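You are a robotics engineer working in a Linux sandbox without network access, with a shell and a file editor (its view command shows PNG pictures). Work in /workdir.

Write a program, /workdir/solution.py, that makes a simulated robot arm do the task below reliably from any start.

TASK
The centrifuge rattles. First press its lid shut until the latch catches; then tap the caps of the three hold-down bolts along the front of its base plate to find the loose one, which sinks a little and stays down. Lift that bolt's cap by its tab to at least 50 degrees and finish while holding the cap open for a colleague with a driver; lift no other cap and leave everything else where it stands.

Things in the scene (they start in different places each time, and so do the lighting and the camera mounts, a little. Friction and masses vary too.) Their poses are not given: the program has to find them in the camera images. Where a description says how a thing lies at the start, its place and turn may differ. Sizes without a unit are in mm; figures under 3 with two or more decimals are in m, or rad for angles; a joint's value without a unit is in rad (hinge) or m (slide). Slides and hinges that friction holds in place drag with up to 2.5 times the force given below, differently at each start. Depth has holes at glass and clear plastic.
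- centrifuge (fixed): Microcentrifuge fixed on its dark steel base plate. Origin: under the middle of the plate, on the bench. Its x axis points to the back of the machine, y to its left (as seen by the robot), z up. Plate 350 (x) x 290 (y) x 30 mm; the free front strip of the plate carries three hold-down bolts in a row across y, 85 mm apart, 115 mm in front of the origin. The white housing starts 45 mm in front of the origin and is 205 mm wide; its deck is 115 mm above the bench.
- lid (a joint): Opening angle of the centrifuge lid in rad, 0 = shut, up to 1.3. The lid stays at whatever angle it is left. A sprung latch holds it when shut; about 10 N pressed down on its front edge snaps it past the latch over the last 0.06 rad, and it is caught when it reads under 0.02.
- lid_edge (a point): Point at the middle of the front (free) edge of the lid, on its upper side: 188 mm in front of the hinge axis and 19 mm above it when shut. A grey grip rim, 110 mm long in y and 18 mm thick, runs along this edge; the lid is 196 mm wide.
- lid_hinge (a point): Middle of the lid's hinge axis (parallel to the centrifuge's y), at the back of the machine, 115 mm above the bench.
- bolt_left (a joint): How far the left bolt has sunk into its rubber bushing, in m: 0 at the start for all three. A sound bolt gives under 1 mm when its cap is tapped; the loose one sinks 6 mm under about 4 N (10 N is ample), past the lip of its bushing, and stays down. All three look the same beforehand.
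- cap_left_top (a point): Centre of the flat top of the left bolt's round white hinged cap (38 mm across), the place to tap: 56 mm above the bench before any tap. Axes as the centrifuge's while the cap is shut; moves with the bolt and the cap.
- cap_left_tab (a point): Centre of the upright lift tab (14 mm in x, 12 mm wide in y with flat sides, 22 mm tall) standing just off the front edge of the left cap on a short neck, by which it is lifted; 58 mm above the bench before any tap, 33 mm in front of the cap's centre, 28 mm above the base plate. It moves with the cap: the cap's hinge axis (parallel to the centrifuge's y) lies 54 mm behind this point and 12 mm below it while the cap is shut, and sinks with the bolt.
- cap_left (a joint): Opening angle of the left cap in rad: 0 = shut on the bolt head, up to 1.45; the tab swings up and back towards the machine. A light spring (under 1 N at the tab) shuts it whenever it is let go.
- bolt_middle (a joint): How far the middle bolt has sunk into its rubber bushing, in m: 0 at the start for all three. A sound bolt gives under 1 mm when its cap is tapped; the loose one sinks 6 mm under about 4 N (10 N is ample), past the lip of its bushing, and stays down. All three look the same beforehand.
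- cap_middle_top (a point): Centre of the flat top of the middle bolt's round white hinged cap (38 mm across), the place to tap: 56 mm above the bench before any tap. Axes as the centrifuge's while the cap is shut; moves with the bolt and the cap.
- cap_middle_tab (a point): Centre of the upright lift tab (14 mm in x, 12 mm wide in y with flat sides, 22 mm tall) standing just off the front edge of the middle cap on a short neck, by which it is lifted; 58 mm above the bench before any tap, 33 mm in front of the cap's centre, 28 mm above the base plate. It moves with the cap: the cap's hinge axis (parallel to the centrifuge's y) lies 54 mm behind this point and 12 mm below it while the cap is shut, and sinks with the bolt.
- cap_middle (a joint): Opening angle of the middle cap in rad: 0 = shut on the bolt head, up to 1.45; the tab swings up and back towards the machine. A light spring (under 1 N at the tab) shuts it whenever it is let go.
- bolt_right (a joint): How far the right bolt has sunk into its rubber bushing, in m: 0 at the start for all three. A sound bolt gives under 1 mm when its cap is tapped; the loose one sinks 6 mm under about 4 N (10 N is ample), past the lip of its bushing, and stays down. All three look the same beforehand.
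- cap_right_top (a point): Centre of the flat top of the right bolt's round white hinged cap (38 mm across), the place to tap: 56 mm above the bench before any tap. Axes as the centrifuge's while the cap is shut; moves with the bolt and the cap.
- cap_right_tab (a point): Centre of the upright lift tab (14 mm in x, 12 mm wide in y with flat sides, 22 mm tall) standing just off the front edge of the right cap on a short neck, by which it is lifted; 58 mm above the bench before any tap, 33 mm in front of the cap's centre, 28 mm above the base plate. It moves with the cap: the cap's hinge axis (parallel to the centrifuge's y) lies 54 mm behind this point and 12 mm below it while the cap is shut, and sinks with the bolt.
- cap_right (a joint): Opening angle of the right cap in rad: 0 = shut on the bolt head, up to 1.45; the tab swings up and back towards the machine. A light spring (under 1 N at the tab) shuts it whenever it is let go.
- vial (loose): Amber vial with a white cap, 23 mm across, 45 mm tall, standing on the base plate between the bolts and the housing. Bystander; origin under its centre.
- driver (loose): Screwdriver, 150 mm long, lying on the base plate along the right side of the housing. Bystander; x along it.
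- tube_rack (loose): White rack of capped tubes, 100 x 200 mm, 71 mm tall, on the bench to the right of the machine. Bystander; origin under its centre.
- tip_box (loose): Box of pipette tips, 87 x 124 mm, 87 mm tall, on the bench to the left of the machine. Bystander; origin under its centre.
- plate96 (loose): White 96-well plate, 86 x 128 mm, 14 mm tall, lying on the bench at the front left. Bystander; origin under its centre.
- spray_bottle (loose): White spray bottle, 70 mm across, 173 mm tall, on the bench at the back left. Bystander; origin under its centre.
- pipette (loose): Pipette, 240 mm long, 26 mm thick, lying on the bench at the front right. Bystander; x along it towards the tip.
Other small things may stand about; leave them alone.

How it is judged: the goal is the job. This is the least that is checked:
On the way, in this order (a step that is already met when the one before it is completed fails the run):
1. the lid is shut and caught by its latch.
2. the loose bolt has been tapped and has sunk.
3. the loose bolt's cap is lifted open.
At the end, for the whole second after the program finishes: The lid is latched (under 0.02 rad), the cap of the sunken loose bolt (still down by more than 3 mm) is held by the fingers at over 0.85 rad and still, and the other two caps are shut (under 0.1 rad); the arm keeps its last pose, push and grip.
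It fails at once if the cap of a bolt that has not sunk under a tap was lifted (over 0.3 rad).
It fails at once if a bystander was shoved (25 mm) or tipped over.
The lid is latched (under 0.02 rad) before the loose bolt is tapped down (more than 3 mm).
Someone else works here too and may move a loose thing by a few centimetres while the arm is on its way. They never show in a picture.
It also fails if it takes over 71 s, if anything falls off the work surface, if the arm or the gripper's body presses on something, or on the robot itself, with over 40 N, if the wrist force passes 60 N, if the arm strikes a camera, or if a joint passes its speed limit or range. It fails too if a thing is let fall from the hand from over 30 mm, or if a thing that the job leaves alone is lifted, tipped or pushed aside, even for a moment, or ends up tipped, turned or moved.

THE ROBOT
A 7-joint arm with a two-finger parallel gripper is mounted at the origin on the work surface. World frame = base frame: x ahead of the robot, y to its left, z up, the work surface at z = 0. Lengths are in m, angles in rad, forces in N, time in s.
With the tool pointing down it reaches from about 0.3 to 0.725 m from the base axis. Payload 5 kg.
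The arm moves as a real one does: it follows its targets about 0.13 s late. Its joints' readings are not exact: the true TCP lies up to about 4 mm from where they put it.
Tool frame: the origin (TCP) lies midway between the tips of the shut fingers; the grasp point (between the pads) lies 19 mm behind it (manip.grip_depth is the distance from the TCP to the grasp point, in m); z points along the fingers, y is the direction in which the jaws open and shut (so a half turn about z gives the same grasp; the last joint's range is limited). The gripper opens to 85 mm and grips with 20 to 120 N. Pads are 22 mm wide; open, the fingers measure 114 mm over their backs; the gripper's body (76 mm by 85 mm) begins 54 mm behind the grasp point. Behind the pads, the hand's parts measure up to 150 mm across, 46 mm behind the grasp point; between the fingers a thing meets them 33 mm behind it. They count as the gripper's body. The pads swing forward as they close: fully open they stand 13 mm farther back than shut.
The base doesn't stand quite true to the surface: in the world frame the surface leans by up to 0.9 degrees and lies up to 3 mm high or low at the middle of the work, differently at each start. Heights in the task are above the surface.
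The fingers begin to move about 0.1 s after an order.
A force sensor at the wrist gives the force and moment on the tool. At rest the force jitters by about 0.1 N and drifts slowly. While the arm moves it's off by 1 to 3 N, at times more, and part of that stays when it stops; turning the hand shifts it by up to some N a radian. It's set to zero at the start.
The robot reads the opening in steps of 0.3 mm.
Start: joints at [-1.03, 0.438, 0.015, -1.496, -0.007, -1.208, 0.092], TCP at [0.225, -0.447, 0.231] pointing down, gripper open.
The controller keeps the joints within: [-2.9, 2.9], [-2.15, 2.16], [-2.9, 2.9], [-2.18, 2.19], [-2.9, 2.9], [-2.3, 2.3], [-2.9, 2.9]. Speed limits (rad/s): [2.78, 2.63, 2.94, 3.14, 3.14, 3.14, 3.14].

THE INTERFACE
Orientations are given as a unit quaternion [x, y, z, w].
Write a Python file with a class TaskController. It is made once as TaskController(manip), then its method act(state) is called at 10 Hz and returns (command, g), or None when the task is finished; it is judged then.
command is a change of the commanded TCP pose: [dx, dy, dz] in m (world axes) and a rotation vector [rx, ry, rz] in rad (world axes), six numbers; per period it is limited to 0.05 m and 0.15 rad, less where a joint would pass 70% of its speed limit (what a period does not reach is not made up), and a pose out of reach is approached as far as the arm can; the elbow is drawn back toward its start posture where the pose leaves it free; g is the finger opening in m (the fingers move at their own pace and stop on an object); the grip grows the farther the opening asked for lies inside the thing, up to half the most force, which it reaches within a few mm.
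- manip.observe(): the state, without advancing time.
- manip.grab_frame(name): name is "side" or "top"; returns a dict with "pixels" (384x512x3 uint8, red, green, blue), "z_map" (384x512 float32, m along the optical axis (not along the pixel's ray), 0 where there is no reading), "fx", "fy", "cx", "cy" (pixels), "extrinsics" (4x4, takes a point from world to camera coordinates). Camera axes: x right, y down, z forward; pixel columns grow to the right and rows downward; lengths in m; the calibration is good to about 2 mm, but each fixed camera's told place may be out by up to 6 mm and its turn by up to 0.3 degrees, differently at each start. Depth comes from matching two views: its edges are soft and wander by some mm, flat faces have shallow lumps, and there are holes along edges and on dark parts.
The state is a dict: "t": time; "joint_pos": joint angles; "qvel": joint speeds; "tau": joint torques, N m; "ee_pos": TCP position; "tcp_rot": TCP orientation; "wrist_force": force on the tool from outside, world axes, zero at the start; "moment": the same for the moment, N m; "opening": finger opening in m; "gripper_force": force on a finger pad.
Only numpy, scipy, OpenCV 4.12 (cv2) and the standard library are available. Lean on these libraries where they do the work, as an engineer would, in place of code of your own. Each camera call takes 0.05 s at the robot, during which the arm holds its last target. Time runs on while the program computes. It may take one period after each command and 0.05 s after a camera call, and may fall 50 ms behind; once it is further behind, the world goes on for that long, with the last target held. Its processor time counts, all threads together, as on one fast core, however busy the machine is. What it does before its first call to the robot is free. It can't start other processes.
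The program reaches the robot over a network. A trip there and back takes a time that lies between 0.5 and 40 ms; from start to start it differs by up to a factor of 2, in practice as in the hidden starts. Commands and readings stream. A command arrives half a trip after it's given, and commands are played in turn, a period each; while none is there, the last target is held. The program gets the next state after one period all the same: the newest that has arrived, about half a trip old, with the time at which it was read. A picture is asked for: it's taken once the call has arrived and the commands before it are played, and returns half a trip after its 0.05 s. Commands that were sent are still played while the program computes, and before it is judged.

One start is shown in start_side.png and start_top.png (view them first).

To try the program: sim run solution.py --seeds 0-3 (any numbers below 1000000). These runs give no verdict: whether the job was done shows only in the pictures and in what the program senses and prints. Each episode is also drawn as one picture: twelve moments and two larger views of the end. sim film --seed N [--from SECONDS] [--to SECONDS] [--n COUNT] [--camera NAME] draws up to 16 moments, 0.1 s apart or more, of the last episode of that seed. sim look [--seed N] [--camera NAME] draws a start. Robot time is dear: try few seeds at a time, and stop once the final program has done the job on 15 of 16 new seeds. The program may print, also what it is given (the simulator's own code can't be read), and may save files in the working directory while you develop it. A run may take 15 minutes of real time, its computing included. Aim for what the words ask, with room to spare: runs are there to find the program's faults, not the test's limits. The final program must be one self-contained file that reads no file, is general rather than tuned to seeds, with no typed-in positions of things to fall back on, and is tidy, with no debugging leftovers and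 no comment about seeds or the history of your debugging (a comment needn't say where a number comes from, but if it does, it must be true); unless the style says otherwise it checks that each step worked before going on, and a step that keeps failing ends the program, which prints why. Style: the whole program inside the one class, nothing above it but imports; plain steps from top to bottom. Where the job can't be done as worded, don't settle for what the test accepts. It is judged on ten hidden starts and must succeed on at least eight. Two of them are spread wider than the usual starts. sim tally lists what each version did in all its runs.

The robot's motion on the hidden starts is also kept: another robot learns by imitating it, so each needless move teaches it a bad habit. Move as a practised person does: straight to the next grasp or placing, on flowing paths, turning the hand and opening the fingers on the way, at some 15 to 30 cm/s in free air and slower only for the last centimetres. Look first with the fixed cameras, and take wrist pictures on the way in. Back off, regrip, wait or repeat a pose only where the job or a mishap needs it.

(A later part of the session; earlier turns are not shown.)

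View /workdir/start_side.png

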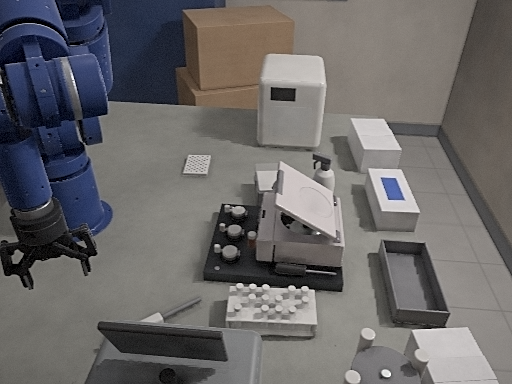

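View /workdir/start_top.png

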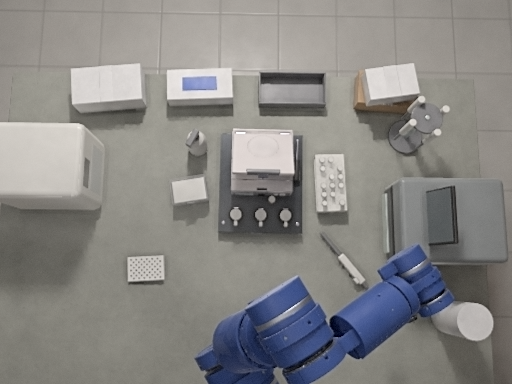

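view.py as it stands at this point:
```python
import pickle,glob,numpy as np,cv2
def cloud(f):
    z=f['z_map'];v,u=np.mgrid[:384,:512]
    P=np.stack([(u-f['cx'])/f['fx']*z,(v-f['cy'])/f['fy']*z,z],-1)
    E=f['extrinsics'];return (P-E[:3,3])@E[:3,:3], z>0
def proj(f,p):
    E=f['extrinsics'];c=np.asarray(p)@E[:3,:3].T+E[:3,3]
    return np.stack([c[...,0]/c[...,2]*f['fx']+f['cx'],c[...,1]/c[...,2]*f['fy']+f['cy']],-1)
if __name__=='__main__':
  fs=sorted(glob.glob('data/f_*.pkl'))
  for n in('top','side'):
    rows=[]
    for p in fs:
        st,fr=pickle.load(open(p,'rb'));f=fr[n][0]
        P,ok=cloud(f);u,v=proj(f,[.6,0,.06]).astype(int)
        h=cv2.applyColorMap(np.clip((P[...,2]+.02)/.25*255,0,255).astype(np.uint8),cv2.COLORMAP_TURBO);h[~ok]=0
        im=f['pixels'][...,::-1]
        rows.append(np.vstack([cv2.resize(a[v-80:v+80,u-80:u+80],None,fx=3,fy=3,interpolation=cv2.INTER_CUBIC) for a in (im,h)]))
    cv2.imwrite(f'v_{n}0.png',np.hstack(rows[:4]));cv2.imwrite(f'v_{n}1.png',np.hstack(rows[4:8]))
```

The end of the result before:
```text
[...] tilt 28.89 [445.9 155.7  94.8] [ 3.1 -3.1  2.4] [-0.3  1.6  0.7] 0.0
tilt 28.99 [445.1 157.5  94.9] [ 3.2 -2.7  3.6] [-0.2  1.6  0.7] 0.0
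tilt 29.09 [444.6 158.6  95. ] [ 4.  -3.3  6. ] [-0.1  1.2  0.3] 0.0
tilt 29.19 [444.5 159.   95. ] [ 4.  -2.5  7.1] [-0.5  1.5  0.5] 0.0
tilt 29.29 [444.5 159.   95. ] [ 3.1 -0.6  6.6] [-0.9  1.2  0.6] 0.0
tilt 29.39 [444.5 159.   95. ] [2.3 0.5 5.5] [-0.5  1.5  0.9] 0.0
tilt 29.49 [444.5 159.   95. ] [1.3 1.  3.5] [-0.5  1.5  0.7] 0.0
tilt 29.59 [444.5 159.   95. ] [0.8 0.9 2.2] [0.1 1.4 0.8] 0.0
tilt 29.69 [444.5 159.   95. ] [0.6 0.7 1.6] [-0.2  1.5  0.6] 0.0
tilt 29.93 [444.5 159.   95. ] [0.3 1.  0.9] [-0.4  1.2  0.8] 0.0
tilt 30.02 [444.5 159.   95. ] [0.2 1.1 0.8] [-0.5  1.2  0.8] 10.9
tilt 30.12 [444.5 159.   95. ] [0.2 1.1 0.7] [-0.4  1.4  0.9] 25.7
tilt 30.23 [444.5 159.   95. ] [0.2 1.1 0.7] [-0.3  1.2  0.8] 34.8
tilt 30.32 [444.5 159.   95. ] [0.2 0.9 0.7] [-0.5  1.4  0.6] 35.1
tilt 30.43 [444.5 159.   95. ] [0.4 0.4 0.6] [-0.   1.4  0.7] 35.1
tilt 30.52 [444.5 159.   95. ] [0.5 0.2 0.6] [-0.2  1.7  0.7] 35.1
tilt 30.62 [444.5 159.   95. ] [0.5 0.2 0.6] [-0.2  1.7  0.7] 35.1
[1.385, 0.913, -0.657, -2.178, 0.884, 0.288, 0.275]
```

```bash
cd /workdir; cp data/ex.pkl data/ex1.pkl; cat > kin.py <<'E'
import pickle,numpy as np
from scipy.spatial.transform import Rotation as Rot
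from scipy.optimize import least_squares
def fk(q,d,sg=(1,1,-1,1,-1,1,1)):
    pass
log,fr,info=pickle.load(open('data/ex1.pkl','rb'))
Q=np.array([l[1]['joint_pos'] for l in log]);P=np.array([l[1]['ee_pos'] for l in log]);RR=Rot.from_quat([l[1]['tcp_rot'] for l in log])
import itertools
for sg in itertools.product([1,-1],repeat=7):
    R=Rot.identity(len(Q));A=[]
    for i,ax in enumerate('zyzyzyz'):
        R=R*Rot.from_euler(ax,(sg[i]*Q[:,i])[:,None])
        if i%2==0:A.append(R.as_matrix()[:,:,2])
    A=np.stack(A,-1).reshape(-1,4);d,res=np.linalg.lstsq(A,P.ravel(),rcond=None)[:2]
    e=(R.inv()*RR).as_matrix()
    if res<1e-2 and e.std(0).max()<.01:print(sg,d,res,e.mean(0).round(3))
print(Q[::12].round(2))
from view import *
ims=[]
for ph,st,f in fr[1:]:
    r=[]
    for n in('side','top'):
        u,v=proj(f[n],st['ee_pos']);im=cv2.resize(cv2.getRectSubPix(f[n]['pixels'],(81,81),(u,v))[...,::-1],None,fx=6,fy=6,interpolation=cv2.INTER_CUBIC);cv2.circle(im,(243,243),3,(0,0,255));r.append(im)
    ims.append(np.vstack(r))
cv2.imwrite('a.png',np.hstack(ims[:4]));cv2.imwrite('b.png',np.hstack(ims[4:]))
E
python3 kin.py
```

View /workdir/a.png

View /workdir/b.png

View /workdir/pics/film_9_1.png

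```text
[[-1.03  0.44  0.02 -1.5  -0.01 -1.21  0.09]
 [-0.75  0.27  0.05 -1.69 -0.   -1.12  0.21]
 [-0.14  0.3   0.27 -1.57 -0.16 -1.1   0.58]
 [ 0.12  0.58  0.35 -1.12 -0.33 -1.26  0.6 ]
 [ 0.18  0.6   0.23 -1.2  -0.26 -1.16  0.58]
 [ 0.21  0.62  0.18 -1.24 -0.18 -1.18  0.55]
 [ 0.21  0.69  0.17 -1.25 -0.13 -1.19  0.53]
 [ 0.21  0.72  0.16 -1.24 -0.11 -1.19  0.51]
 [ 0.22  0.73  0.14 -1.25 -0.1  -1.17  0.51]
 [ 0.22  0.73  0.14 -1.23 -0.1  -1.19  0.5 ]
 [ 0.44  0.63  0.09 -1.42 -0.06 -1.1   0.68]
 [ 0.46  0.64  0.08 -1.43 -0.06 -1.07  0.69]
 [ 0.47  0.74  0.06 -1.5  -0.06 -0.9   0.69]
 [ 0.48  0.76  0.05 -1.5  -0.05 -0.88  0.69]
 [ 0.48  0.71  0.05 -1.48 -0.04 -0.95  0.68]
 [ 0.37  0.65  0.02 -1.63 -0.01 -0.85  0.53]
 [ 0.37  0.69  0.01 -1.64 -0.01 -0.82  0.53]
 [ 0.38  0.7   0.01 -1.64 -0.01 -0.8   0.52]
 [ 0.37  0.64  0.   -1.62 -0.   -0.87  0.5 ]
 [ 0.24  0.63 -0.02 -1.72  0.02 -0.78  0.35]
 [ 0.24  0.65 -0.02 -1.73  0.02 -0.76  0.35]
 [ 0.24  0.66 -0.03 -1.73  0.02 -0.75  0.35]
 [ 0.31  0.57 -0.07 -1.78  0.02 -0.73  0.39]
 [ 1.2   0.78 -0.66 -2.17  0.24  0.09  0.68]
 [ 1.39  0.91 -0.66 -2.18  0.88  0.29  0.28]]
```

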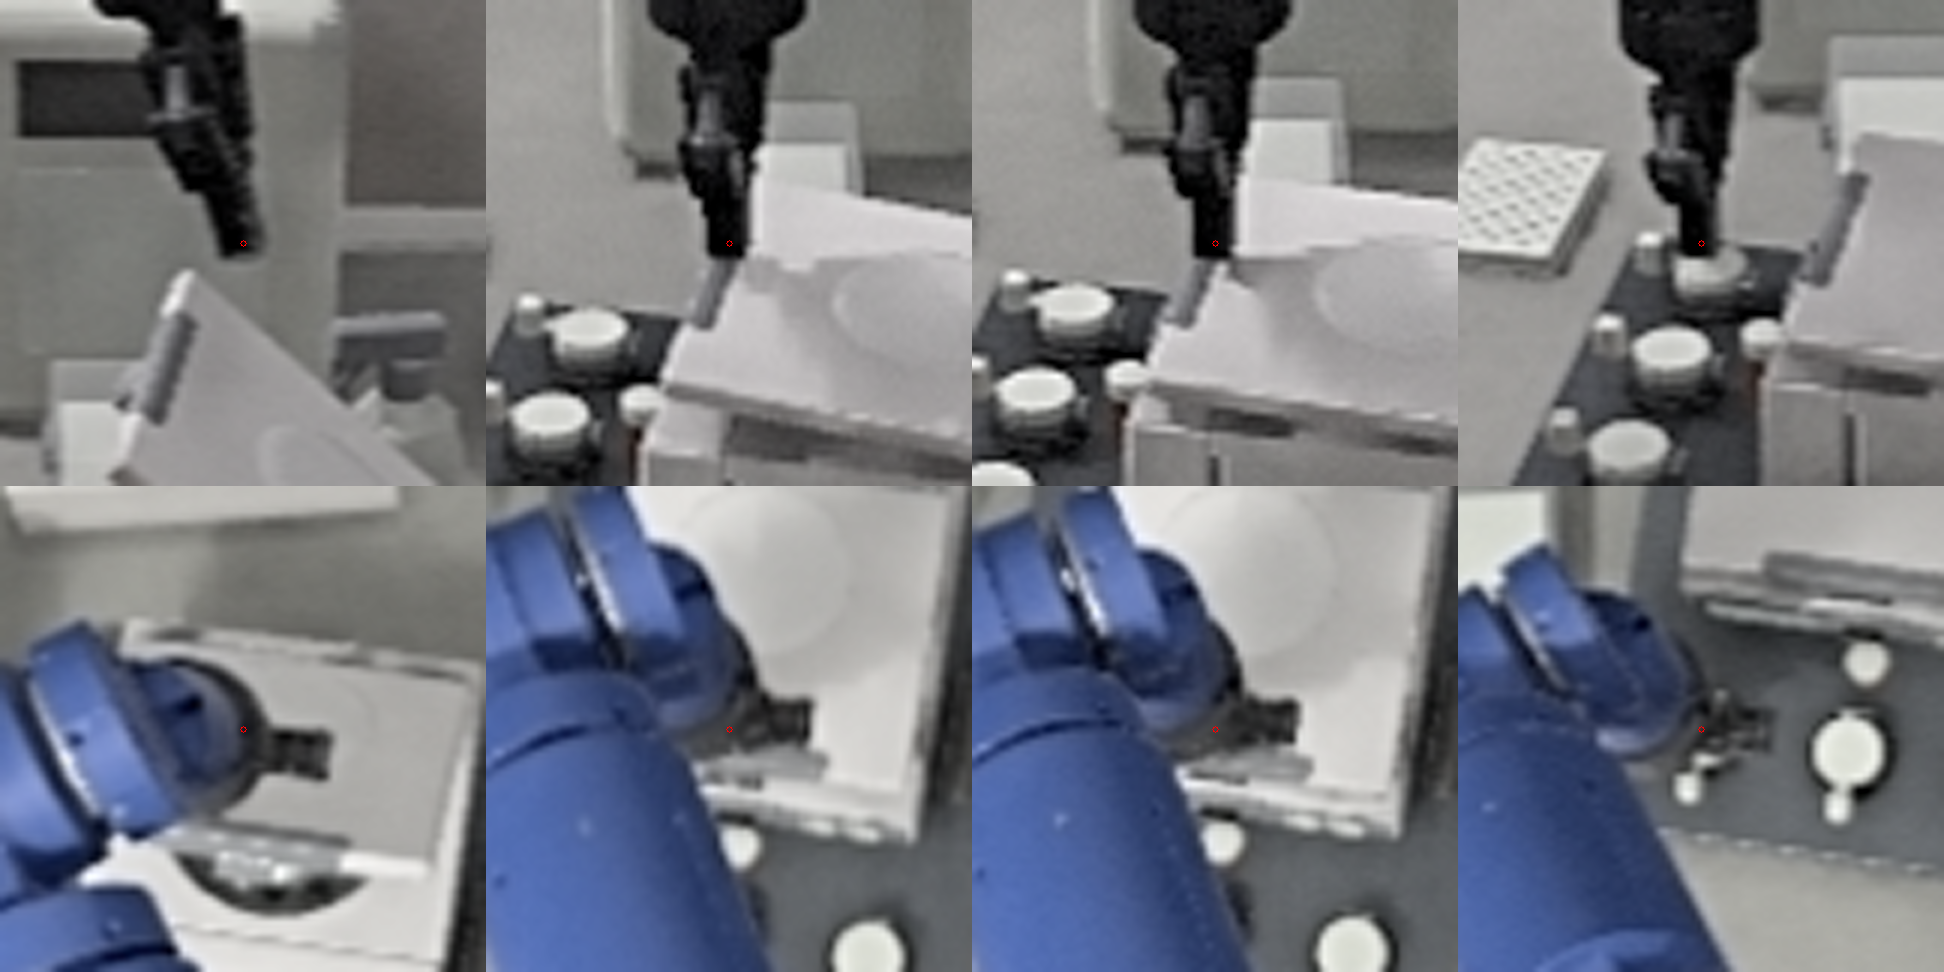

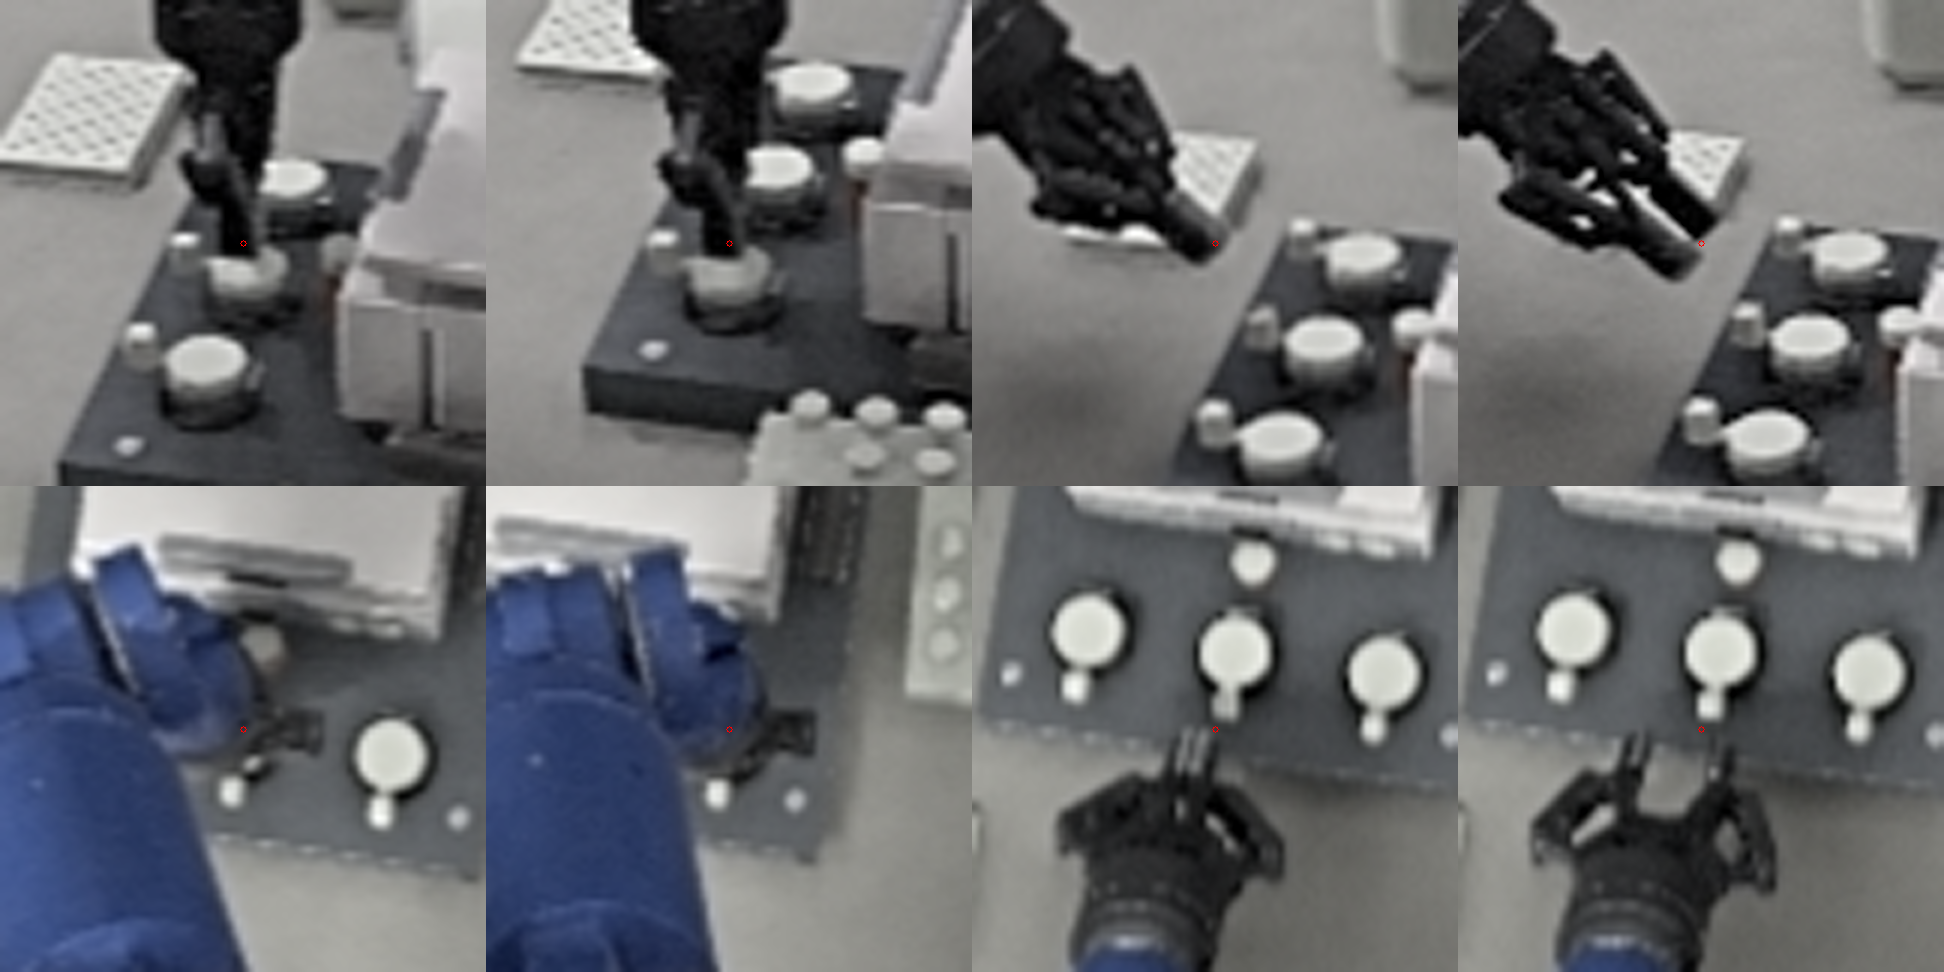

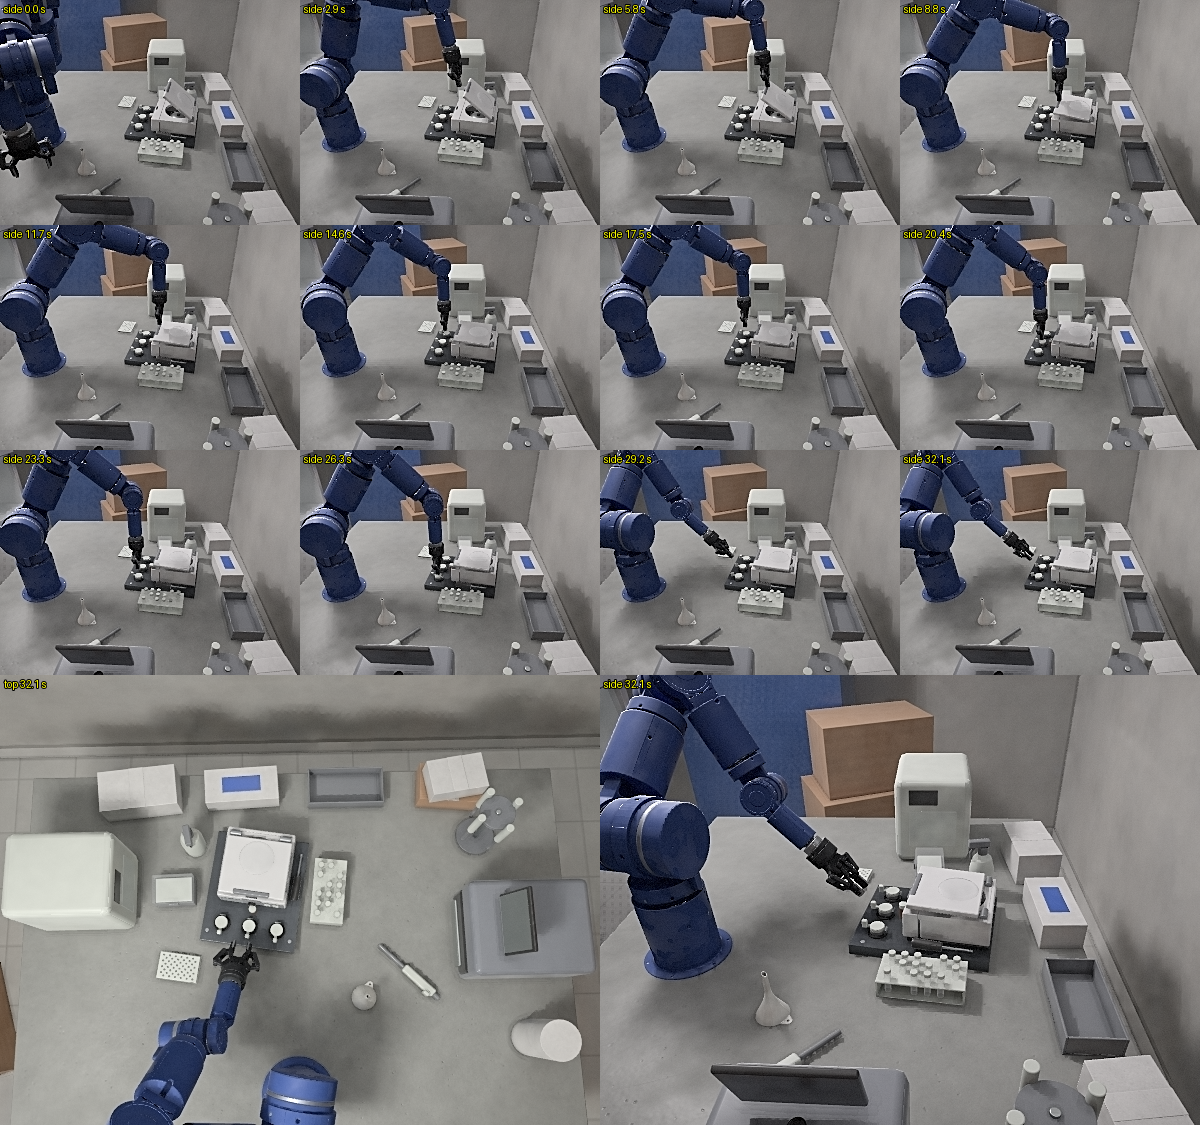

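```bash
cd /workdir; cat > kin.py <<'E'
import pickle,numpy as np,itertools
from scipy.spatial.transform import Rotation as Rot
np.set_printoptions(precision=4,suppress=True,linewidth=200)
log,fr,info=pickle.load(open('data/ex1.pkl','rb'))
Q=np.array([l[1]['joint_pos'] for l in log]);P=np.array([l[1]['ee_pos'] for l in log]);RR=Rot.from_quat([l[1]['tcp_rot'] for l in log])
out=[]
for axs in('zyzyzyz',):
  for sg in itertools.product([1,-1],repeat=7):
    R=Rot.identity(len(Q));A=[]
    for i,ax in enumerate(axs):
        R=R*Rot.from_euler(ax,(sg[i]*Q[:,i])[:,None]);A.append(R.as_matrix())
    e=(R.inv()*RR).as_matrix()
    A=np.concatenate(A,-1).reshape(-1,21);d=np.linalg.lstsq(A,P.ravel(),rcond=1e-6)[0]
    out.append((e.std(0).max(),sg,np.std(A@d-P.ravel()),d.reshape(7,3),e.mean(0)))
out.sort(key=lambda a:a[0])
for o in out[:2]:print(*o,sep='\n')
E
python3 kin.py
```

```text
3.0812304312391606e-15
(1, 1, 1, -1, 1, -1, 1)
5.406413943383377e-16
[[-0.      0.0499  0.331 ]
 [ 0.      0.0499  0.2101]
 [ 0.     -0.0413  0.2101]
 [ 0.     -0.0413  0.1704]
 [-0.     -0.0299  0.1704]
 [ 0.     -0.0299  0.1794]
 [-0.     -0.      0.1794]]
[[-1.     -0.0005  0.    ]
 [ 0.0005 -1.      0.    ]
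 [ 0.      0.      1.    ]]
0.20869660262868017
(1, -1, 1, -1, -1, -1, 1)
0.031830733553516274
[[ 1.0091 -0.0591 -0.1591]
 [-0.5315 -0.0591  0.5974]
 [ 0.4514  0.1214  0.5974]
 [ 0.4302  0.1214  0.0017]
 [-0.0445 -0.1376  0.0017]
 [ 0.3925 -0.1376  0.0717]
 [-0.0431  0.1127  0.0717]]
[[-0.5093 -0.3004  0.7661]
 [-0.3204 -0.7688 -0.4874]
 [ 0.7544 -0.5093  0.2871]]
```

```bash
cd /workdir; cat > solution.py <<'E'
import cv2
import numpy as np
from scipy.interpolate import BPoly
from scipy.ndimage import map_coordinates
from scipy.optimize import minimize
from scipy.spatial.transform import Rotation, Slerp


class TaskController:
    """Latch the centrifuge lid, tap the three bolt caps, hold the loose bolt's cap open.

    The job is the generator `job`; every value it yields is one period's command.
    Lengths are in m. "Machine" coordinates are the centrifuge's own.
    """

    PERIOD = 0.1

    # The centrifuge, in machine coordinates.
    CAPS = {"left": np.array([-0.115, 0.085, 0.056]),
            "middle": np.array([-0.115, 0.0, 0.056]),
            "right": np.array([-0.115, -0.085, 0.056])}
    CAP_RADIUS = 0.019
    TAB_FROM_CAP = np.array([-0.033, 0.0, 0.002])
    HINGE_FROM_CAP = np.array([0.021, 0.0, -0.010])
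    TAB_WIDTH = 0.012
    LID_HINGE = np.array([0.148, 0.0, 0.115])   # x measured in the depth pictures
    LID_TOP = 0.019                             # upper face above the hinge axis
    SINK = 0.006

    # The shut fingertips: half sizes along the tool's x and y.
    PAD_HALF = 0.011
    TIPS_HALF = 0.007

    # How the job is done.
    LID_PUSH_RADIUS = 0.172     # where the fingertips' leading corner bears on the lid
    CREEP = 0.0008              # step per period when feeling for a surface
    HOP = 0.030                 # height above the caps between taps; clears tabs and vial
    PINCH_DEPTH = 0.015         # length of tab between the pads
    OPEN_ANGLE = np.radians(66)
    LEAN = np.radians(12)       # final lean of the hand, away from the bolt head
    TRIES = 3

    class Stop(Exception):
        """A step has failed for good."""

    def __init__(self, manip):
        self.manip = manip
        self.steps = self.job()

    def act(self, state):
        self.state = state
        try:
            return next(self.steps, None)
        except self.Stop as reason:
            print(f"Stopped: {reason}")
            return None

    # ------------------------------------------------------------------ the job

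    def job(self):
        self.target = np.array(self.state["ee_pos"])
        self.turn = Rotation.from_quat(self.state["tcp_rot"])
        self.opening = 0.0
        self.tip_shifts = []

        self.find_machine()
        lid_angle = self.find_lid_angle()
        yield from self.swing_lid_down(lid_angle)
        yield from self.latch_lid()
        loose, cap = yield from self.find_loose_bolt()
        yield from self.hold_cap_open(cap)
        print(f"Done: the {loose} bolt is loose and its cap is held open.")

    def swing_lid_down(self, angle):
        """Reach over the lid's edge and sweep it down to just above the latch."""
        first, last = angle + 0.12, 0.10
        reach_tilt = np.clip(1.45 - angle, 0.0, 0.35)

        def on_arc(u):
            a = first + (last - first) * u
            hand = self.hand(reach_tilt * (1 - u))
            corner = self.LID_HINGE + self.swung([-self.LID_PUSH_RADIUS, 0, self.LID_TOP], -a)
            return self.world(corner) + hand.apply([self.PAD_HALF, 0, 0]), hand

        above, hand = on_arc(0.0)
        halfway = (self.target + above) / 2
        halfway[2] = above[2] + 0.06
        behind = above + self.yaw.apply([0.015, 0, 0.07])
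        yield from self.glide([halfway, behind, above], hand, speed=0.27, end_speed=0.08)
        yield from self.follow(on_arc, speed=0.10, start_speed=0.08, end_speed=0.015)

    def latch_lid(self):
        """Press through the latch until the lid bears on the deck."""
        shut = self.world(self.LID_HINGE)[2] + self.LID_TOP
        rest = self.free_force
        for force in (12.0, 25.0, 32.0):
            first_touch, height = yield from self.press(force, rest, floor=shut - 0.014)
            print("latch", first_touch, height)
            if force == 12.0:
                latch_height = first_touch
            if latch_height - height > 0.006:
                break
        else:
            raise self.Stop("the lid does not go past its latch")
        self.sight_fingertips()
        self.register(height - self.LID_HINGE[2] - self.LID_TOP)

    def find_loose_bolt(self):
        """Tap the caps in turn; return the sunken one's name and the place of its top."""
        for _ in range(self.TRIES):
            heights = {}
            clearance = 0.005
            for name, cap in self.CAPS.items():
                top = self.world(cap)
                yield from self.hop(top + [0, 0, clearance])
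                touch, heights[name] = yield from self.press(12.0, self.force()[2], floor=top[2] - 0.018)
                print("tap", name, touch, heights[name], top)
                self.sight_fingertips()
                self.register(max(heights.values()) - cap[2] if len(heights) > 1 else self.origin[2])
            # With the sink put back, the three tops must lie on a nearly level line.
            tops = np.array(list(heights.values()))
            lowest = int(np.argmin(tops))
            drop = np.delete(tops, lowest).mean() - tops[lowest]
            tops[lowest] += self.SINK
            if drop > 0.003 and abs(tops[0] - 2 * tops[1] + tops[2]) < 0.005:
                name = list(heights)[lowest]
                self.register(tops.mean() - self.CAPS[name][2])
                return name, np.append(self.world(self.CAPS[name])[:2], heights[name])
        raise self.Stop("no single bolt sinks under a tap")

    def hold_cap_open(self, cap):
        """Pinch the tab and swing it up; should it slip, let go and take it again."""
        for _ in range(self.TRIES):
            tab_top = cap + self.yaw.apply(self.TAB_FROM_CAP + [-0.001, 0, 0.011])
            pinched = yield from self.pinch_tab(tab_top)
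            if pinched and (yield from self.lift_tab(cap)):
                return
        raise self.Stop("the cap's tab could not be held")

    def pinch_tab(self, tab_top):
        yield from self.hop(tab_top - [0, 0, self.PINCH_DEPTH], opening=0.032)
        yield from self.wait(2)
        self.rest = self.force()
        across = self.yaw.apply([0, 1, 0])
        start = self.state["ee_pos"] @ across
        self.opening = 0.022
        for _ in range(40):
            push = (self.force() - self.rest) @ across
            if abs(push) < 3:
                self.opening = max(self.opening - 0.001, self.TAB_WIDTH - 0.002)
            yield self.command(self.target + across * np.clip(push * 5e-5, -0.001, 0.001))
            if self.state["gripper_force"] > 5 and self.state["opening"] < self.TAB_WIDTH + 0.001 and abs(push) < 3:
                print("centred", self.state["ee_pos"] @ across - start)
                return True
        return False

    def lift_tab(self, cap):
        pivot = np.array([0, 0, -self.PINCH_DEPTH / 2])     # middle of the pinch, tool frame
        across = self.yaw.apply([0, 1, 0])
        hinge = cap + self.yaw.apply(self.HINGE_FROM_CAP)
        arm = self.target + self.turn.apply(pivot) - hinge
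        hinge, arm = hinge + across * (arm @ across), arm - across * (arm @ across)
        give = np.zeros(3)
        for u in np.append((1 - np.cos(np.linspace(0, np.pi, 25)[1:])) / 2, np.ones(4)):
            spoke = Rotation.from_rotvec(across * self.OPEN_ANGLE * u).apply(arm)
            outward = spoke / np.linalg.norm(spoke)
            load = self.force() - self.rest
            give += 2.5e-5 * (outward * (load @ outward) + across * (load @ across))
            hand = self.hand(-self.LEAN * u)
            yield self.command(hinge + spoke + give - hand.apply(pivot), hand)
        return self.state["opening"] > self.TAB_WIDTH - 0.002

    # ------------------------------------------------------------------ motion

    def force(self):
        return np.array(self.state["wrist_force"])

    def world(self, point):
        return self.origin + self.yaw.apply(point)

    def hand(self, tilt=0.0):
        """Hand pointing down, jaws across the machine, fingertips swung to its back by `tilt`."""
        return self.yaw * Rotation.from_euler("xy", [np.pi, -tilt])

    @staticmethod
    def swung(point, angle):
        return Rotation.from_euler("y", -angle).apply(point)

    def command(self, target, turn=None):
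        turn = self.turn if turn is None else turn
        change = np.append(target - self.target, (turn * self.turn.inv()).as_rotvec())
        self.target, self.turn = np.array(target), turn
        return change, self.opening

    def wait(self, periods):
        for _ in range(periods):
            yield self.command(self.target)

    def follow(self, path, speed, start_speed=0.0, end_speed=0.0, accel=0.4):
        """Run along path(u) -> (position, hand), u in 0..1, speeding up and braking evenly."""
        u = np.linspace(0, 1, 60)
        points = np.array([path(v)[0] for v in u])
        gaps = np.linalg.norm(np.diff(points, axis=0), axis=1)
        done = np.cumsum(gaps) - gaps / 2
        speeds = np.minimum(speed, np.sqrt(np.minimum(start_speed ** 2 + 2 * accel * done,
                                                      end_speed ** 2 + 2 * accel * (gaps.sum() - done))))
        times = np.append(0, np.cumsum(gaps / speeds))
        for t in np.linspace(0, times[-1], int(np.ceil(times[-1] / self.PERIOD)) + 1)[1:]:
            yield self.command(*path(np.interp(t, times, u)))

    def glide(self, controls, hand, **speeds):
        """Follow the Bezier curve from the present target through `controls`, turning on the way."""
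        curve = BPoly(np.array([self.target, *controls])[:, None], [0, 1])
        turning = Slerp([0, 1], Rotation.concatenate([self.turn, hand]))
        yield from self.follow(lambda u: (curve(u), turning(u * u * (3 - 2 * u))), **speeds)
        self.free_force = self.force()[2]

    def hop(self, goal, opening=0.0):
        """Rise, arch over and come down on `goal` from above."""
        self.opening_next = opening
        rise = np.append(self.target[:2], max(self.target[2], goal[2]) + 1.3 * self.HOP)
        over = np.append(goal[:2], rise[2])
        for n, command in enumerate(self.glide([rise, rise, over, over, goal], self.hand(), speed=0.22, end_speed=0.008)):
            if n == 3:
                self.opening = opening
            yield command
        yield from self.wait(1)

    def press(self, force, rest, floor):
        """Creep down until `force` holds; return the heights of the first touch and of the end."""
        first_touch, before, held = None, 0.0, 0
        while held < 2:
            load, height = self.force()[2] - rest, self.state["ee_pos"][2]
            if self.target[2] < floor:
                raise self.Stop("nothing was felt where the pictures show a surface")
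            if first_touch is None and load > 4:
                first_touch = height
            held = held + 1 if load > force else 0
            building = load > 4 and load - before > 3
            step = 0.0 if building or held else self.CREEP
            before = load
            yield self.command(self.target - [0, 0, step])
        return first_touch, self.state["ee_pos"][2]

    # ------------------------------------------------------------------ vision

    def find_machine(self):
        """Place the machine by its row of caps in the top picture, and find them in the side one."""
        for _ in range(self.TRIES):
            top = self.manip.grab_frame("top")
            score, middle, yaw = self.search_caps(top)
            if score > 0.6:
                break
        else:
            raise self.Stop("the three caps are not to be seen in the top picture")
        self.place_machine(middle, yaw)
        centres = []
        for cap in self.CAPS.values():
            shift, _ = self.fit_edges(top, *self.cap_edges(top, [cap]), reach=3)
            centres.append(self.world(cap) + self.shift_to_offset(top, self.world(cap), shift, 0.0))
        row = centres[0] - centres[2]
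        self.place_machine(np.mean(centres, axis=0), np.arctan2(-row[0], row[1]))

        self.side = self.manip.grab_frame("side")
        self.seen_origin = self.origin.copy()
        self.cap_shift, contrast = self.fit_edges(self.side, *self.cap_edges(self.side, self.CAPS.values()), reach=7)
        print("machine", score, self.origin, self.yaw.as_rotvec()[2], self.cap_shift, contrast)

    def place_machine(self, middle_cap, yaw):
        self.yaw = Rotation.from_euler("z", yaw)
        self.origin = middle_cap - self.yaw.apply(self.CAPS["middle"])

    def search_caps(self, frame):
        """Correlate a drawing of the caps with a plan view; return score, middle cap and yaw."""
        cell, half, height = 0.004, 36, self.CAPS["middle"][2]
        x, y = np.meshgrid(np.arange(0.1, 0.95, cell), np.arange(-0.6, 0.6, cell))
        grid = np.stack([x, y, np.full_like(x, height)], axis=-1)
        plan = cv2.remap(self.grey(frame), self.project(frame, grid).astype(np.float32), None, cv2.INTER_LINEAR)
        dx, dy = np.meshgrid(*[np.arange(-half, half + 1) * cell] * 2)
        pitch = self.CAPS["left"][1]
        found = []
        for yaw in np.radians(np.arange(-72, 73, 4)):
            back, left = dx * np.cos(yaw) + dy * np.sin(yaw), dy * np.cos(yaw) - dx * np.sin(yaw)
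            aside = left - np.clip(np.round(left / pitch), -1, 1) * pitch
            tabs = (abs(aside) < self.TAB_WIDTH / 2) & (back < 0) & (back > -0.04)
            drawing = ((np.hypot(back, aside) < self.CAP_RADIUS) | tabs).astype(np.float32)
            strip = ((abs(left) < 0.125) & (back > -0.05) & (back < 0.035)).astype(np.float32)
            drawing = (drawing - drawing[strip > 0].mean()) * strip
            match, total, squares = (cv2.matchTemplate(image, kernel, cv2.TM_CCORR) for image, kernel in
                                     ((plan, drawing), (plan, strip), (plan * plan, strip)))
            spread = np.sqrt(np.maximum(squares - total ** 2 / strip.sum(), 25 * strip.sum()))
            _, score, _, (col, row) = cv2.minMaxLoc(match / spread / np.linalg.norm(drawing))
            found.append((score, grid[row + half, col + half], yaw))
        return max(found, key=lambda hit: hit[0])

    def find_lid_angle(self):
        """The median angle about the hinge of the lid's points in the side camera's depth."""
        frame, pose = self.side, self.side["extrinsics"]
        rows, cols = np.nonzero(frame["z_map"])
        rays = np.stack([(cols - frame["cx"]) / frame["fx"], (rows - frame["cy"]) / frame["fy"],
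                         np.ones(len(rows))], axis=-1)
        points = (rays * frame["z_map"][rows, cols, None] - pose[:3, 3]) @ pose[:3, :3]
        x, y, z = (self.yaw.inv().apply(points - self.origin) - self.LID_HINGE).T
        radius = np.hypot(x, z)
        on_lid = (abs(y) < 0.08) & (radius > 0.11) & (radius < 0.18) & (z > 0.025) & (x < 0.01)
        if on_lid.sum() < 50:
            raise self.Stop("the open lid is not to be seen in the side picture")
        angle = np.median(np.arctan2(z, -x)[on_lid] - np.arcsin(self.LID_TOP / radius[on_lid]))
        print("lid", angle, on_lid.sum())
        return angle

    def sight_fingertips(self):
        """Note how far the side camera sees the shut fingertips from where the joints put them."""
        frame = self.manip.grab_frame("side")
        state = self.manip.observe()
        shift, contrast = self.fit_edges(frame, *self.tip_edges(frame, state), reach=6)
        print("tips", shift, contrast)
        self.tip_shifts.append(shift)

    def register(self, bench_height):
        """Move the machine into the arm's own coordinates: height by touch, the rest by sight.

        Caps and fingertips are seen by the same camera, so its errors and the arm's drop out.
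        """
        shift = self.cap_shift - np.median(self.tip_shifts, axis=0)
        middle = self.seen_origin + self.yaw.apply(self.CAPS["middle"])
        self.origin = self.seen_origin + self.shift_to_offset(self.side, middle, shift, bench_height)
        print("offset", (self.origin - self.seen_origin) * 1000)

    def cap_edges(self, frame, caps):
        """Pixels on the rims of the caps' tops, and the directions in which it gets brighter."""
        angles = np.linspace(0, 2 * np.pi, 37)
        rim = self.CAP_RADIUS * np.stack([np.cos(angles), np.sin(angles), 0 * angles], axis=-1)
        edges = [self.outline(self.project(frame, self.world(cap + rim))) for cap in caps]
        return np.vstack([pixels for pixels, _ in edges]), np.vstack([inward for _, inward in edges])

    def tip_edges(self, frame, state):
        """Pixels on the outline of the dark fingertips, and the directions in which it gets brighter."""
        box = np.array([[x * self.PAD_HALF, y * self.TIPS_HALF, z]
                        for x in (-1, 1) for y in (-1, 1) for z in (0.0, -0.04)])
        corners = self.project(frame, state["ee_pos"] + Rotation.from_quat(state["tcp_rot"]).apply(box))
        hull = cv2.convexHull(corners.astype(np.float32))[:, 0]
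        sides = [np.linspace(a, b, int(2 * np.linalg.norm(b - a)) + 1, endpoint=False)
                 for a, b in zip(hull, np.roll(hull, -1, axis=0))]
        pixels, inward = self.outline(np.vstack(sides + [hull[0]]))
        tip, root = corners[0::2].mean(axis=0), corners[1::2].mean(axis=0)
        free = (pixels - tip) @ (root - tip) < 0.45 * (root - tip) @ (root - tip)    # below the linkage
        return pixels[free], -inward[free]

    @staticmethod
    def outline(loop):
        """The middles of a closed convex polyline's pieces and their inward unit normals."""
        middles, normals = (loop[1:] + loop[:-1]) / 2, np.diff(loop, axis=0)[:, ::-1] * [1, -1]
        normals *= np.sign(np.sum(normals * (middles.mean(axis=0) - middles), axis=1, keepdims=True))
        return middles, normals / np.linalg.norm(normals, axis=1, keepdims=True)

    def fit_edges(self, frame, pixels, brighter, reach):
        """The shift in pixels that lays an outline on the picture's edges, and their contrast."""
        corner = np.maximum(pixels.min(axis=0).astype(int) - reach - 5, 0)
        end = pixels.max(axis=0).astype(int) + reach + 6
        patch = self.grey(frame)[corner[1]:end[1], corner[0]:end[0]]

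        def contrast(shifts):
            at = (pixels - corner) + np.reshape(shifts, (-1, 1, 2))
            bright, dark = (map_coordinates(patch, (at + side * brighter).T[::-1], order=3, mode="nearest")
                            for side in (0.7, -0.7))
            return np.mean(np.arcsinh((bright - dark) / 25), axis=0)

        steps = np.arange(-reach, reach + 0.1, 0.5)
        shifts = np.stack(np.meshgrid(steps, steps), axis=-1).reshape(-1, 2)
        start = shifts[np.argmax(contrast(shifts))]
        best = minimize(lambda shift: -contrast(shift)[0], start, method="Nelder-Mead",
                        options={"initial_simplex": start + 0.3 * np.eye(3, 2), "xatol": 0.02})
        return best.x, -best.fun

    def shift_to_offset(self, frame, point, shift, rise):
        """The move of `point`, with `rise` as its vertical part, that shifts its image by `shift`."""
        jacobian = (self.project(frame, point + 1e-3 * np.eye(3)) - self.project(frame, point)).T / 1e-3
        return np.append(np.linalg.solve(jacobian[:, :2], shift - jacobian[:, 2] * rise), rise)

    @staticmethod
    def project(frame, points):
        pose = frame["extrinsics"]
        seen = points @ pose[:3, :3].T + pose[:3, 3]
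        return seen[..., :2] / seen[..., 2:] * [frame["fx"], frame["fy"]] + [frame["cx"], frame["cy"]]

    @staticmethod
    def grey(frame):
        return cv2.cvtColor(frame["pixels"], cv2.COLOR_RGB2GRAY).astype(np.float32)
E
cat > off.py <<'E'
import pickle,glob,numpy as np,cv2,time
from solution import TaskController as T
np.set_printoptions(precision=3,suppress=True,linewidth=200)
class M:
    def __init__(s,f,st=None):s.f=f;s.st=st
    def grab_frame(s,n):return s.f[n]
    def observe(s):return s.st
def draw(f,px,w=40,k=10):
    c=px.mean(0).round();im=cv2.resize(cv2.getRectSubPix(f['pixels'],(w+1,w+1),tuple(c))[...,::-1],None,fx=k,fy=k,interpolation=cv2.INTER_CUBIC)
    for p in px:cv2.circle(im,tuple((((p-c)+w/2+.5)*k).astype(int).tolist()),1,(0,0,255))
    return im
if __name__=='__main__':
  ims=[]
  for p in sorted(glob.glob('data/f_*.pkl')):
    st,fr=pickle.load(open(p,'rb'))
    for i in(0,1):
        c=T(M({n:fr[n][i] for n in fr}));t=time.process_time();c.find_machine();c.find_lid_angle()
    print(time.process_time()-t)
    ims.append(draw(c.side,c.cap_edges(c.side,c.CAPS.values())[0]+c.cap_shift,66,7))
  cv2.imwrite('a.png',np.vstack([np.hstack(ims[:4]),np.hstack(ims[4:])]))
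  log,fr,info=pickle.load(open('data/ex1.pkl','rb'));c=T(M(fr[0][2]));c.find_machine();c.tip_shifts=[];ims=[]
  for ph,st,f in fr[1:7]:
    c.manip=M(f,st);t=time.process_time();c.sight_fingertips();print(time.process_time()-t);ims.append(draw(f['side'],c.tip_edges(f['side'],st)[0]+c.tip_shifts[-1],30))
  c.register(0);cv2.imwrite('b.png',np.hstack(ims))
E
python3 off.py
```

View /workdir/a.png

View /workdir/b.png

```text
machine 0.8871683478355408 [ 0.583 -0.036  0.   ] -0.16964725132424702 [1.392 1.297] 2.2989251613616943
lid 0.8112287995876284 845
machine 0.8873303532600403 [ 0.583 -0.036  0.   ] -0.1697301798658744 [1.388 1.285] 2.2965071201324463
lid 0.8094053829351463 822
0.7442840230000001
machine 0.873376190662384 [0.607 0.133 0.   ] -0.16288530971679768 [2.013 3.441] 2.2016584873199463
lid 0.741489013292867 625
machine 0.8733450174331665 [0.607 0.133 0.   ] -0.16294209399522805 [2.029 3.43 ] 2.204360008239746
lid 0.7375354436359679 617
0.6947118290000001
machine 0.8779135346412659 [ 0.603 -0.133  0.   ] -0.377989626041618 [-2.194 -0.182] 1.9345393180847168
lid 0.6450682217022037 1255
machine 0.878431499004364 [ 0.603 -0.133  0.   ] -0.37785374103193425 [-2.194 -0.182] 1.9365348815917969
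lid 0.6485912075369311 1234
0.6856116190000003
machine 0.8939394354820251 [ 0.626 -0.015  0.   ] -0.11501378959105384 [-1.349 -0.224] 2.0956523418426514
lid 0.789404173390664 668
machine 0.894207239151001 [ 0.626 -0.014  0.   ] -0.11459582117817425 [-1.342 -0.22 ] 2.0975091457366943
lid 0.7895228703272417 665
0.641150434
machine 0.8465403914451599 [0.617 0.113 0.   ] -0.05144621803539736 [ 0.137 -0.678] 1.7438911199569702
lid 0.6101990310331621 565
machine 0.8463206887245178 [0.617 0.113 0.   ] -0.05225336305867456 [ 0.169 -0.669] 1.7534676790237427
lid 0.6163912547164132 579
0.7821883280000002
machine 0.8780969381332397 [0.605 0.109 0.   ] -0.4139822409991912 [-1.436 -1.444] 2.101532220840454
lid 0.8782548932169121 745
machine 0.8781346678733826 [0.605 0.109 0.   ] -0.4133716038121267 [-1.435 -1.447] 2.098367929458618
lid 0.8668832739573 734
0.7398832589999991
machine 0.8443824648857117 [0.572 0.028 0.   ] 0.013641731333939037 [ 1.93  -2.207] 1.9788033962249756
lid 0.6092028279369919 708
machine 0.8443410396575928 [0.572 0.028 0.   ] 0.013123954185746588 [ 1.923 -2.204] 1.9685370922088623
lid 0.6074875215694312 709
0.5318969880000015
machine 0.8804349899291992 [0.648 0.068 0.   ] -0.3055491839944952 [-0.657 -0.955] 2.121875524520874
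lid 0.8540167270741451 652
machine 0.8802750110626221 [0.648 0.068 0.   ] -0.30477110238682553 [-0.641 -0.949] 2.1309168338775635
lid 0.8597012040299206 673
0.7906128710000004
machine 0.8733450174331665 [0.607 0.133 0.   ] -0.16294209399522805 [2.033 3.429] 2.2007322311401367
tips [0.142 0.825] 1.4645297527313232
0.01754712199999986
tips [-0.055  1.241] 2.0208847522735596
0.013587890000000158
tips [-0.054  1.377] 1.9942474365234375
0.014658927000001043
tips [0.001 1.335] 2.046447277069092
0.013900516000001417
tips [-2.586  1.146] 1.555849313735962
0.013647374999999684
tips [-0.008  1.046] 1.4837912321090698
0.015298473999999729
offset [  7.54  -12.408   0.   ]
```

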